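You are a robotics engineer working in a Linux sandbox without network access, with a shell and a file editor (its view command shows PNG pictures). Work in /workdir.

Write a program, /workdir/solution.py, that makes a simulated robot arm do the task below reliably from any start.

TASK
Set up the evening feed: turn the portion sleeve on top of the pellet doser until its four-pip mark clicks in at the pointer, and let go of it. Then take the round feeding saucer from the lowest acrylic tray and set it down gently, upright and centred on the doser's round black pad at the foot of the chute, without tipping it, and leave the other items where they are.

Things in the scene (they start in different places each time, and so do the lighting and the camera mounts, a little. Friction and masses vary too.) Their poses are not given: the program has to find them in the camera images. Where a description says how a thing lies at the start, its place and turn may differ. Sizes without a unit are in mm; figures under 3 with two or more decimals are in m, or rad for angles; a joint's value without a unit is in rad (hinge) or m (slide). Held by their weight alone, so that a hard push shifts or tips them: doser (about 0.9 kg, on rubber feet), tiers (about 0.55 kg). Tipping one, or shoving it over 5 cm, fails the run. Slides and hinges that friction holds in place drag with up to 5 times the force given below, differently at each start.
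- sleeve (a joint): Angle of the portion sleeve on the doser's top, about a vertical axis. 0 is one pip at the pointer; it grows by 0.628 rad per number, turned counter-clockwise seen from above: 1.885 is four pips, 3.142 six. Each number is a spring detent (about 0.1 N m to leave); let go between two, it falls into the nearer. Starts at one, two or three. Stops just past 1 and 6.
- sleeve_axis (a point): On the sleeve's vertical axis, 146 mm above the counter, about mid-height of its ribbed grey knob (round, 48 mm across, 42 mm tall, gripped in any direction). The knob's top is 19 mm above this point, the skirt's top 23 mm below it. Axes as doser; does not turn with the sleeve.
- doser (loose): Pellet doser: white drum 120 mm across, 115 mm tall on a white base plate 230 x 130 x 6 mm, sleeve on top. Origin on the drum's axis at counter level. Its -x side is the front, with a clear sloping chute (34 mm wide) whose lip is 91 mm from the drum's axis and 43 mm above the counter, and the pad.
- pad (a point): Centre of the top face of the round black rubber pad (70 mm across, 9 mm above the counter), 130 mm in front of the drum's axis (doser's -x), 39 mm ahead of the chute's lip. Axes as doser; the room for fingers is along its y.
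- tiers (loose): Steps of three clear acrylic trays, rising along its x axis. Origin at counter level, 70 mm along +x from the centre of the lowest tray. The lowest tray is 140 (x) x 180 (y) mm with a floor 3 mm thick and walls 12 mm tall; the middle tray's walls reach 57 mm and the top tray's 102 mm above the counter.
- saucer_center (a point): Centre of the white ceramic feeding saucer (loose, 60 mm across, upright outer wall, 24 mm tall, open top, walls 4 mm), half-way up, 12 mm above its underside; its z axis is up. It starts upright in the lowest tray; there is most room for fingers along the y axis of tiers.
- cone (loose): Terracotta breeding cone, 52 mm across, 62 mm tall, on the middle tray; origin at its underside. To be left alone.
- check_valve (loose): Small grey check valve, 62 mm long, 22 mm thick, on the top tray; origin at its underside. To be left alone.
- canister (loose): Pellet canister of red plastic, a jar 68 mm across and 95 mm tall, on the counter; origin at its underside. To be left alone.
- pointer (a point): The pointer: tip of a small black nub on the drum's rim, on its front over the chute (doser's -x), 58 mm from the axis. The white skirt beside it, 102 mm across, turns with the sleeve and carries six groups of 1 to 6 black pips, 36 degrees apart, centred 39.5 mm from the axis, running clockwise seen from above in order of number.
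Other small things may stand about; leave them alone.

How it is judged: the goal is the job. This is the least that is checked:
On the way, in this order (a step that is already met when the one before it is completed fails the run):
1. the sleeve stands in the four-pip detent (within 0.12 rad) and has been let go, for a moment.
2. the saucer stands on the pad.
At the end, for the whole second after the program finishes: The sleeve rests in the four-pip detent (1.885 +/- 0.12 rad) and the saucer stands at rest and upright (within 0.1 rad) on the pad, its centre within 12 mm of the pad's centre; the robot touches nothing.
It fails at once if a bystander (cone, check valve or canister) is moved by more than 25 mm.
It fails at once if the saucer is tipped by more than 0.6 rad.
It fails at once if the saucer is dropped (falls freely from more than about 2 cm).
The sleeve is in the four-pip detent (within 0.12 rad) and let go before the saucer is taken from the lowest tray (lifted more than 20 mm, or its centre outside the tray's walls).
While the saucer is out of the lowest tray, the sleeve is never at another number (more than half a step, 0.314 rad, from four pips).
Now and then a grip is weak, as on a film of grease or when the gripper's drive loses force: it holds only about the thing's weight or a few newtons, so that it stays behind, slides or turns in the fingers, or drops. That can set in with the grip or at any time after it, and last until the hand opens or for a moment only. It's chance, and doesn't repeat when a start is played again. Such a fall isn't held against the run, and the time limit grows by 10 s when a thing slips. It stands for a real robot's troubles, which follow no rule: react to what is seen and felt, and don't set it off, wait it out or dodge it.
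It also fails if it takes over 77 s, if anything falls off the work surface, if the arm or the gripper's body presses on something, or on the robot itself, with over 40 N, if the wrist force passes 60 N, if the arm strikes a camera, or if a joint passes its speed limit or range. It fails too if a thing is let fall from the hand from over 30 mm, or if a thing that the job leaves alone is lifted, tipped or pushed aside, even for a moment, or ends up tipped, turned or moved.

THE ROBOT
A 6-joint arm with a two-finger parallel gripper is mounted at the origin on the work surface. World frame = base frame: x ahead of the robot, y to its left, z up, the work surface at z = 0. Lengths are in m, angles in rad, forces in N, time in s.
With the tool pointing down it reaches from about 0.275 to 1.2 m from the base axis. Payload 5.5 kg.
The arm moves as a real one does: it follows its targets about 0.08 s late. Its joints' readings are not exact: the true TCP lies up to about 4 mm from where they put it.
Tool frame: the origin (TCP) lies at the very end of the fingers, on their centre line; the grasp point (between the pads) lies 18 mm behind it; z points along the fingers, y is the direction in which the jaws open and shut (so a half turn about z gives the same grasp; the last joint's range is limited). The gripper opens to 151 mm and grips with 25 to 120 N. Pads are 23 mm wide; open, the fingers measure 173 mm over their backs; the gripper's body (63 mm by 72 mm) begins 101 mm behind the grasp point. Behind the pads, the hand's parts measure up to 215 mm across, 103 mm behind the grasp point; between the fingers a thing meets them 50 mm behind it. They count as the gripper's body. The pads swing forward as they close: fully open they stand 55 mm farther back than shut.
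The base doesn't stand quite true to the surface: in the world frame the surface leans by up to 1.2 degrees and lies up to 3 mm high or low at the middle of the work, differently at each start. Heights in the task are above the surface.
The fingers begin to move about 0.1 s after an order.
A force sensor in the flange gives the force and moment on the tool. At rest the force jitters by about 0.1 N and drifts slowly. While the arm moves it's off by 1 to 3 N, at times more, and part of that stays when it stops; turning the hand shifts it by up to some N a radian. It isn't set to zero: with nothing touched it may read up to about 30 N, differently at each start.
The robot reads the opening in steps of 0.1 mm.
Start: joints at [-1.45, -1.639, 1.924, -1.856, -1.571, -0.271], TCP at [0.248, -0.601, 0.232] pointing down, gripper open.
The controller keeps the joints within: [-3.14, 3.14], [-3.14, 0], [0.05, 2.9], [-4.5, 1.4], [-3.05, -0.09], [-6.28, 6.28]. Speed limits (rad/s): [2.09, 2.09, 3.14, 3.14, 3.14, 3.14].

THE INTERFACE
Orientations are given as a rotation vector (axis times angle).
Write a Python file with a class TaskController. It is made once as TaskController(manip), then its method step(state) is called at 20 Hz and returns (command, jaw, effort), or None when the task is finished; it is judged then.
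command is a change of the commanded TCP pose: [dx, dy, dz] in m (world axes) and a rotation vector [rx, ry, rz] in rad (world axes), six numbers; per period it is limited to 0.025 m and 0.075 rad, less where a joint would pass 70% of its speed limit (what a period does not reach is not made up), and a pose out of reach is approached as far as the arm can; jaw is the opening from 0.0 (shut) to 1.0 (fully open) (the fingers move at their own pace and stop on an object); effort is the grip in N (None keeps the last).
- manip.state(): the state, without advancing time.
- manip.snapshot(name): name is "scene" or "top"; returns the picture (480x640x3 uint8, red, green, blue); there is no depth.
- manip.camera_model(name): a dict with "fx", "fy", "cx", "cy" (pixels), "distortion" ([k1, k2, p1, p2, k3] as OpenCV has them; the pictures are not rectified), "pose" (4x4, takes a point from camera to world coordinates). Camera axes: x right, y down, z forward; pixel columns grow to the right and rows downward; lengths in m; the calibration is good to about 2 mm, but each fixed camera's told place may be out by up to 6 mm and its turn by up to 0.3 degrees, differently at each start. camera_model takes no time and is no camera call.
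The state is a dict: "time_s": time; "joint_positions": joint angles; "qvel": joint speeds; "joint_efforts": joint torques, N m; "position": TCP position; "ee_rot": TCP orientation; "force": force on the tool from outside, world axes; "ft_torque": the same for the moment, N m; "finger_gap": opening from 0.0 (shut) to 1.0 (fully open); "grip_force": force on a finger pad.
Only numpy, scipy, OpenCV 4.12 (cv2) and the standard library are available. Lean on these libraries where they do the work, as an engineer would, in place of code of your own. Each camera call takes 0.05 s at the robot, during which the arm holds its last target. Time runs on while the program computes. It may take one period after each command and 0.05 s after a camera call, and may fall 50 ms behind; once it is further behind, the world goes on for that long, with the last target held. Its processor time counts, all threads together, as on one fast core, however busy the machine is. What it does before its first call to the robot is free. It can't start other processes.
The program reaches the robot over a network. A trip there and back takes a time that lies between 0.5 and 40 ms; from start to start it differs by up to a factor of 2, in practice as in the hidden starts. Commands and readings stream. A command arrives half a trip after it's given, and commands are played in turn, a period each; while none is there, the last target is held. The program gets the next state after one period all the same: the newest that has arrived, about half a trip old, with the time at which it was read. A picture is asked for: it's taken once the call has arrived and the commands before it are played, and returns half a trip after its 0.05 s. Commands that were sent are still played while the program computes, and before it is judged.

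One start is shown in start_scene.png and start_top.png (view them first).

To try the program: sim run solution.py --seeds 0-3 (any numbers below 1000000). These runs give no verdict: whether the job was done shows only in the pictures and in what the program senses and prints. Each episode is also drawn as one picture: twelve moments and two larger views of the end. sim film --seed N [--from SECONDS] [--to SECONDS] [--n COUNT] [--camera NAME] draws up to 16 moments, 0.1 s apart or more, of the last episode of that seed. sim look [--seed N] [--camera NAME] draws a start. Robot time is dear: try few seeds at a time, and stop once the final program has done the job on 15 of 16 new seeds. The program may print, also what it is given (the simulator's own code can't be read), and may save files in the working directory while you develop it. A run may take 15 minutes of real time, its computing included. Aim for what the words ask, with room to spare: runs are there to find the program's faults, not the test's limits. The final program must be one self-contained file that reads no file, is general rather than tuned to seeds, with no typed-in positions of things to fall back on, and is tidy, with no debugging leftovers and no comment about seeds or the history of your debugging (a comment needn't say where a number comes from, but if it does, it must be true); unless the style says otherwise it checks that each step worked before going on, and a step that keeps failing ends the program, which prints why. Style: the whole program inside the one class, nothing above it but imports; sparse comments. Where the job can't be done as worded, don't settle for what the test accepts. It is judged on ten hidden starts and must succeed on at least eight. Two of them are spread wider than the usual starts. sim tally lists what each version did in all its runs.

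View /workdir/start_scene.png

View /workdir/start_top.png

```bash
cd /workdir; ls -la; sim --help; sim run --help; sim look --help; sim film --help; nproc; python3 -c "import cv2,scipy,numpy;print(cv2.__version__,scipy.__version__,numpy.__version__)"
```

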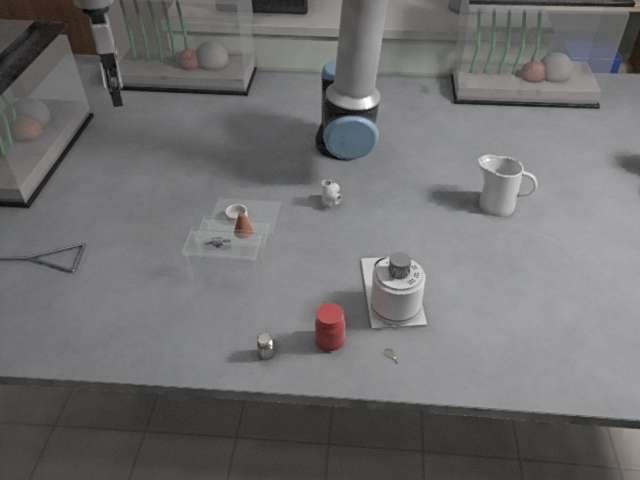

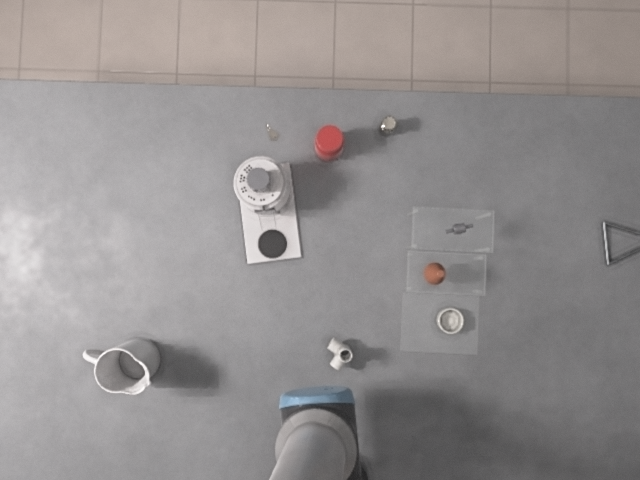

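```text
total 692
drwxr-xr-x  3 agent agent   4096 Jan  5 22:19 .
drwxr-xr-x 23 root  root    4096 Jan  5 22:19 ..
drwxr-xr-x  2 agent agent   4096 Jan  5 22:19 pics
-rw-r--r--  1 agent agent 359629 Jan  1  1970 start_scene.png
-rw-r--r--  1 agent agent 335040 Jan  1  1970 start_top.png
usage: sim [-h] {run,look,film,tally} ...

positional arguments:
  {run,look,film,tally}

options:
  -h, --help            show this help message and exit
usage: sim run [-h] [--seeds SEEDS] [--film] program

positional arguments:
  program

options:
  -h, --help     show this help message and exit
  --seeds SEEDS
  --film
usage: sim look [-h] [--seed SEED] [--camera CAMERA]

options:
  -h, --help       show this help message and exit
  --seed SEED
  --camera CAMERA
usage: sim film [-h] [--seed SEED] [--from START] [--to STOP] [--n N]
                [--camera CAMERA]

options:
  -h, --help       show this help message and exit
  --seed SEED
  --from START
  --to STOP
  --n N
  --camera CAMERA
4
4.12.0 1.16.1 2.3.5
```

```bash
cd /workdir; sim look --seed 1; sim look --seed 2 --camera top; ls -la . pics; sim tally
```

```text
picture: /workdir/pics/look_1.png
picture: /workdir/pics/look_2.png
.:
total 692
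drwxr-xr-x  3 agent agent   4096 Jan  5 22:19 .
drwxr-xr-x 23 root  root    4096 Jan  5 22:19 ..
drwxr-xr-x  2 agent agent   4096 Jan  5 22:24 pics
-rw-r--r--  1 agent agent 359629 Jan  1  1970 start_scene.png
-rw-r--r--  1 agent agent 335040 Jan  1  1970 start_top.png

pics:
total 684
drwxr-xr-x 2 agent agent   4096 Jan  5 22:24 .
drwxr-xr-x 3 agent agent   4096 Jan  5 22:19 ..
-rw-r--r-- 1 agent agent 347518 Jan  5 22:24 look_1.png
-rw-r--r-- 1 agent agent 340341 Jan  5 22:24 look_2.png
no runs yet
```

```bash
cd /workdir; mkdir -p data; for s in 0 1 2 3 4 5 6 7 8 9 10 11; do for c in top scene; do sim look --seed $s --camera $c >/dev/null; cp pics/look_$s.png data/look_${c}_$s.png; done; done
python3 -c "
import cv2,numpy as np
for c in ['top','scene']:
  im=[cv2.imread(f'data/look_{c}_{s}.png') for s in range(12)]
  print(im[0].shape)
  cv2.imwrite(f'pics/m_{c}.png',np.vstack([np.hstack(im[i:i+3]) for i in range(0,12,3)]))
"
```

View /workdir/pics/m_top.png

View /workdir/pics/m_scene.png

```text
cp: cannot stat 'pics/look_0.png': No such file or directory
cp: cannot stat 'pics/look_0.png': No such file or directory
[ WARN:0@0.012] global loadsave.cpp:275 findDecoder imread_('data/look_top_0.png'): can't open/read file: check file path/integrity
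Traceback (most recent call last):
  File "<string>", line 5, in <module>
    print(im[0].shape)
          ^^^^^^^^^^^
AttributeError: 'NoneType' object has no attribute 'shape'
```

```text
The path /workdir/pics/m_top.png does not exist. Please provide a valid path.
```

```text
The path /workdir/pics/m_scene.png does not exist. Please provide a valid path.
```

```bash
cd /workdir; sim look --seed 0; ls pics; s=12; for c in top scene; do sim look --seed $s --camera $c >/dev/null; cp pics/look_$s.png data/look_${c}_$s.png; done
python3 -c "
import cv2,numpy as np
for c in ['top','scene']:
  im=[cv2.imread(f'data/look_{c}_{s}.png') for s in range(1,13)]
  print(im[0].shape)
  cv2.imwrite(f'pics/m_{c}.png',np.vstack([np.hstack(im[i:i+3]) for i in range(0,12,3)]))
"
```

View /workdir/pics/m_top.png

View /workdir/pics/m_scene.png

```text
picture: /workdir/pics/look_27.png
look_1.png
look_10.png
look_11.png
look_12.png
look_13.png
look_14.png
look_15.png
look_16.png
look_17.png
look_18.png
look_19.png
look_2.png
look_20.png
look_21.png
look_22.png
look_23.png
look_24.png
look_25.png
look_26.png
look_27.png
look_3.png
look_4.png
look_5.png
look_6.png
look_7.png
look_8.png
look_9.png
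(480, 640, 3)
(480, 640, 3)
```

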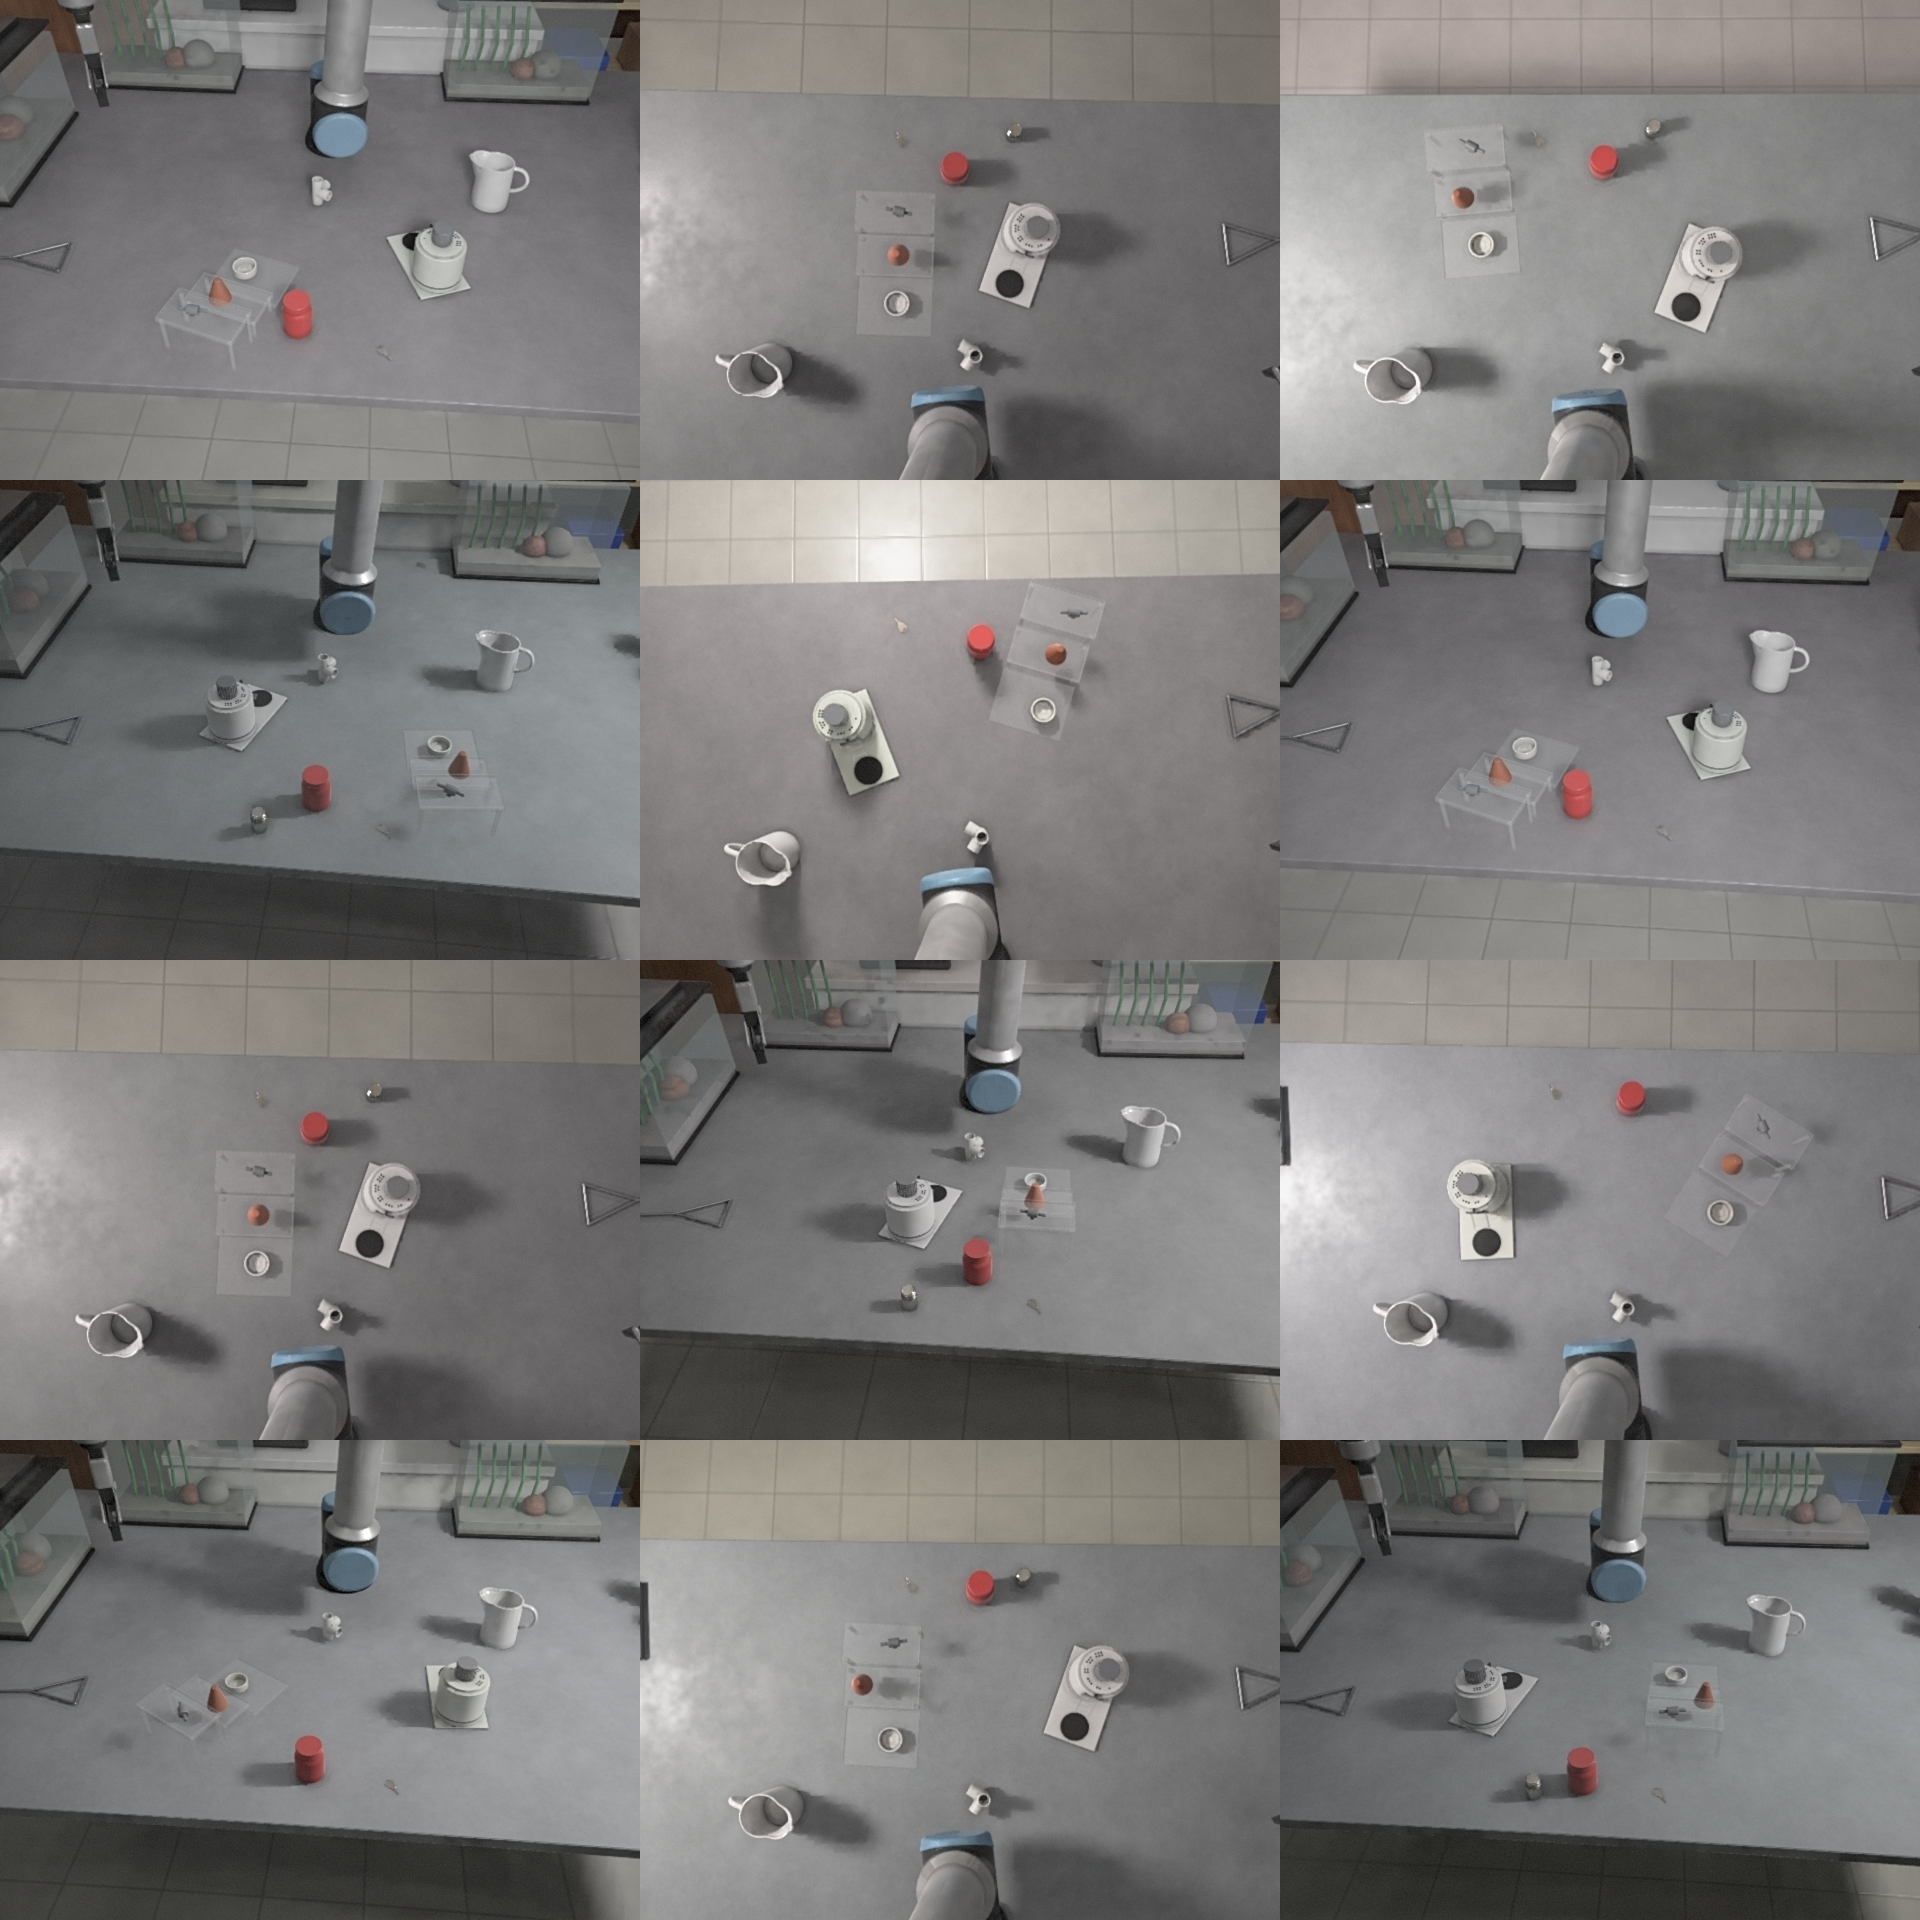

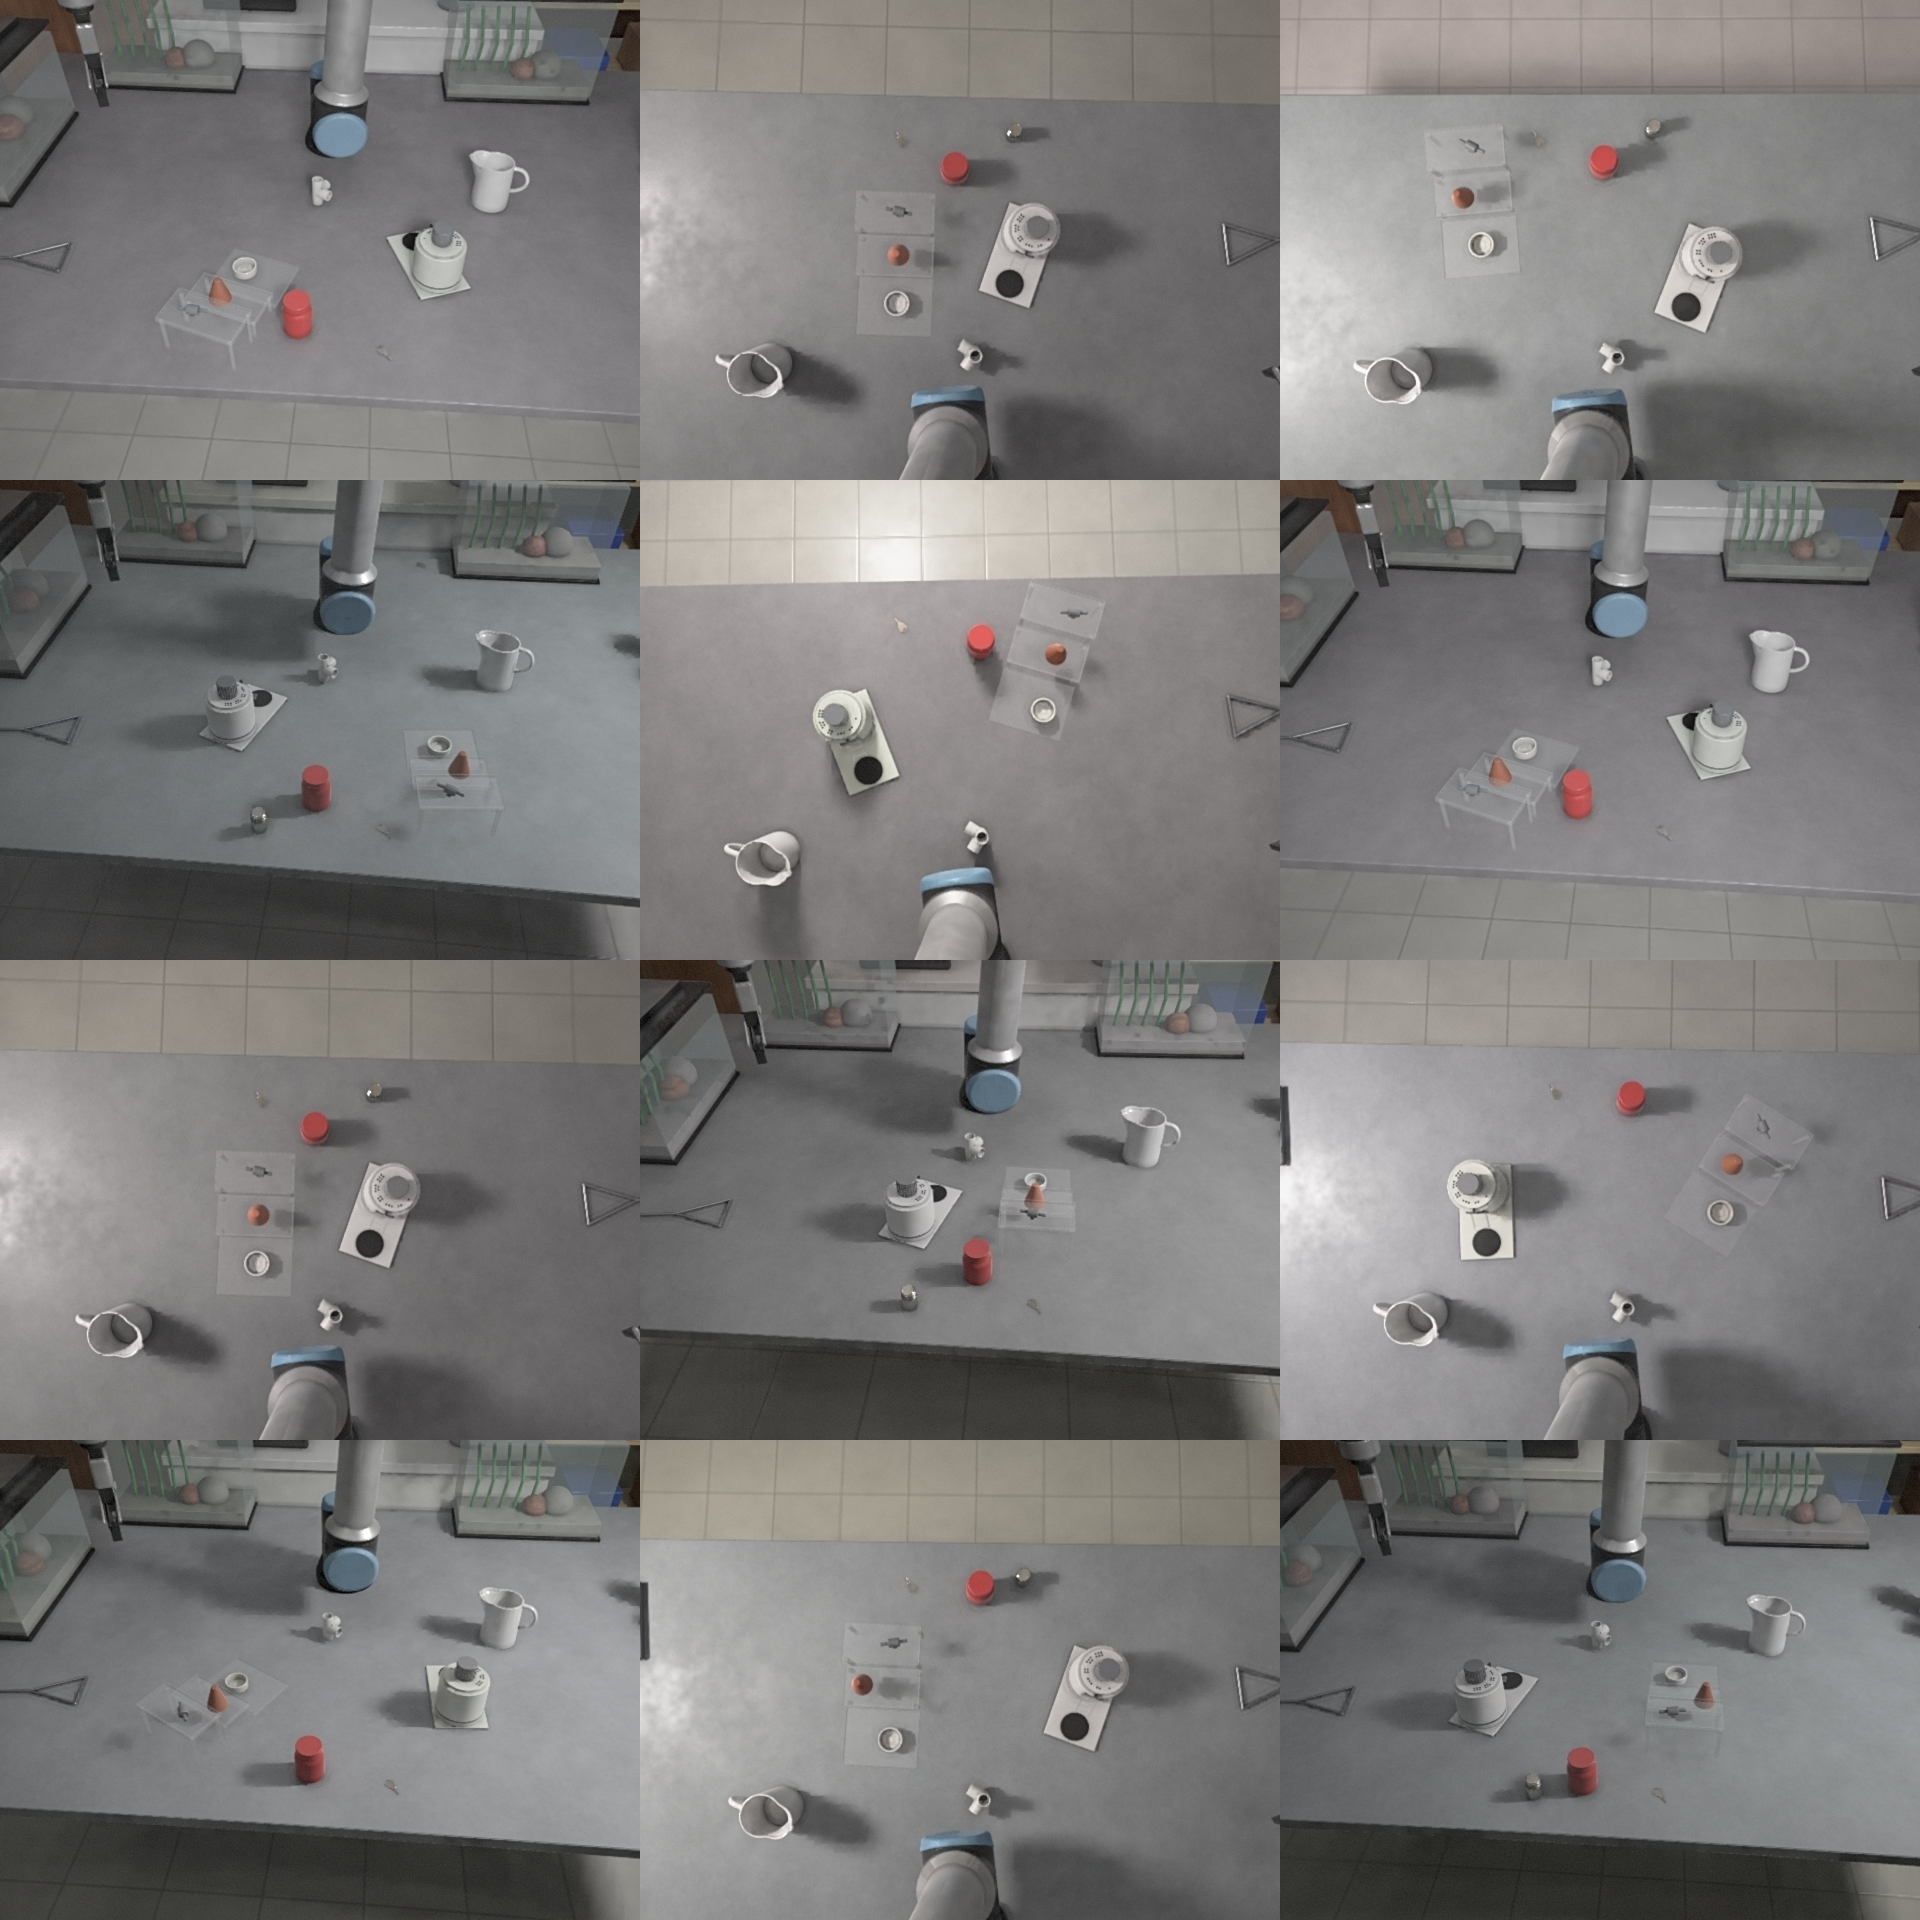

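```bash
cd /workdir; rm data/*; cat > grab.py <<'E'
import numpy as np, pickle, os
class TaskController:
    def __init__(s,m): s.m=m
    def step(s,st):
        d={n:([s.m.snapshot(n) for _ in range(3)],s.m.camera_model(n)) for n in('top','scene')}
        d['st']=st
        k=int(abs(d['top'][1]['pose'][0][3])*1e7)%100000
        pickle.dump(d,open(f'data/g_{k}.pkl','wb'))
        print(k,st,d['top'][1],d['scene'][1])
        return None
E
time sim run grab.py --seeds 0-1; ls data; sim tally
```

```text
seed 0: ran (1.66 s)
  peaks (forces smoothed over 0.04 s; joint_speed as a share of its limit): {'wrist_N': 0.03, 'joint_speed': 0.0}
  printed:
    76913 {'time_s': 0.0, 'joint_positions': array([-1.45001713, -1.63870932,  1.92423267, -1.85629361, -1.5707984 ,
           -0.27104447]), 'qvel': array([ 0.00123195, -0.00085126, -0.00246113, -0.00058283, -0.00263803,
            0.0004215 ]), 'joint_efforts': array([-3.74695164e-01, -3.92610008e+01, -4.74218571e+01, -4.60042366e+00,
            6.59914960e-03,  1.20946341e-02]), 'position': array([ 0.24818865, -0.60074683,  0.23199413]), 'ee_rot': array([-2.61135931e+00,  1.74650832e+00,  2.91608441e-05]), 'force': array([  7.15472485,  13.31262328, -22.27065455]), 'ft_torque': array([ 0.43185961, -0.02727014,  0.12350642]), 'grip_force': 0.0, 'finger_gap': 0.9999469496021219} {'fx': 517.0554114246308, 'fy': 517.0554114246308, 'cx': 322.7307574790475, 'cy': 241.1561800528326, 'distortion': array([0.00247848, 0.        , 0.        , 0.        , 0.        ]), 'pose': array([[-0.00735351, -0.99681424,  0.07941848,  0.48769136],
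           [-0.99993268,  0.0080429 ,  0.00836402, -0.00782563],
           [-0.00897613, -0.07935163, -0.99680627,  1.24855037],
           [ 0.        ,  0.        ,  0.        ,  1.        ]])} {'fx': 609.2706759552309, 'fy': 609.2706759552309, 'cx': 331.680101272565, 'cy': 234.38874347799128, 'distortion': array([0.04646675, 0.        , 0.        , 0.        , 0.        ]), 'pose': array([[-0.08754588,  0.67382036, -0.73369056,  1.66533351],
           [ 0.9960036 ,  0.07227938, -0.05246448,  0.09827063],
           [ 0.01767907, -0.73535149, -0.67745526,  1.12475362],
           [ 0.        ,  0.        ,  0.        ,  1.        ]])}
seed 1: ran (1.67 s)
  peaks (forces smoothed over 0.04 s; joint_speed as a share of its limit): {'wrist_N': 0.04, 'joint_speed': 0.0}
  printed:
    7578 {'time_s': 0.0, 'joint_positions': array([-1.44999653, -1.63869035,  1.92420373, -1.85631403, -1.57079275,
           -0.27098976]), 'qvel': array([-1.43073843e-05,  3.85606433e-04, -1.98534653e-03, -2.93810559e-04,
            3.40526286e-03,  1.90873140e-03]), 'joint_efforts': array([ 6.85072931e-01, -4.01460869e+01, -4.72455964e+01, -4.56377905e+00,
            9.51463549e-02,  2.83858764e-02]), 'position': array([ 0.24820633, -0.60076661,  0.23200402]), 'ee_rot': array([ 2.61134405e+00, -1.74656255e+00,  8.67563432e-06]), 'force': array([  1.86125222, -13.00414062,  -5.75122987]), 'ft_torque': array([0.03957718, 0.00675211, 0.01329301]), 'grip_force': 0.0, 'finger_gap': 0.9999469496021219} {'fx': 517.0554114246308, 'fy': 517.0554114246308, 'cx': 322.7307574790475, 'cy': 241.1561800528326, 'distortion': array([0.00247848, 0.        , 0.        , 0.        , 0.        ]), 'pose': array([[-2.01533713e-02, -9.97129096e-01,  7.29890974e-02,
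             4.90757837e-01],
           [-9.99796352e-01,  2.01760618e-02, -4.26485830e-04,
             1.80367057e-02],
           [-1.04737111e-03, -7.29828284e-02, -9.97332648e-01,
             1.26843779e+00],
           [ 0.00000000e+00,  0.00000000e+00,  0.00000000e+00,
             1.00000000e+00]])} {'fx': 609.2706759552309, 'fy': 609.2706759552309, 'cx': 331.680101272565, 'cy': 234.38874347799128, 'distortion': array([0.04646675, 0.        , 0.        , 0.        , 0.        ]), 'pose': array([[-0.0623128 ,  0.65303609, -0.75475889,  1.68550516],
           [ 0.99802757,  0.04654572, -0.04212452,  0.09055047],
           [ 0.00762196, -0.75589507, -0.65464841,  1.06453981],
           [ 0.        ,  0.        ,  0.        ,  1.        ]])}
2 run
g_7578.pkl
g_76913.pkl
version 1, grab.py: 2 runs, on seeds 0-1; peak wrist force 0 N, highest fall 0 mm, largest shift of a thing to be left alone 0 mm
The program as it stands hasn't run.

real	0m5.815s
user	0m0.028s
sys	0m0.011s
```

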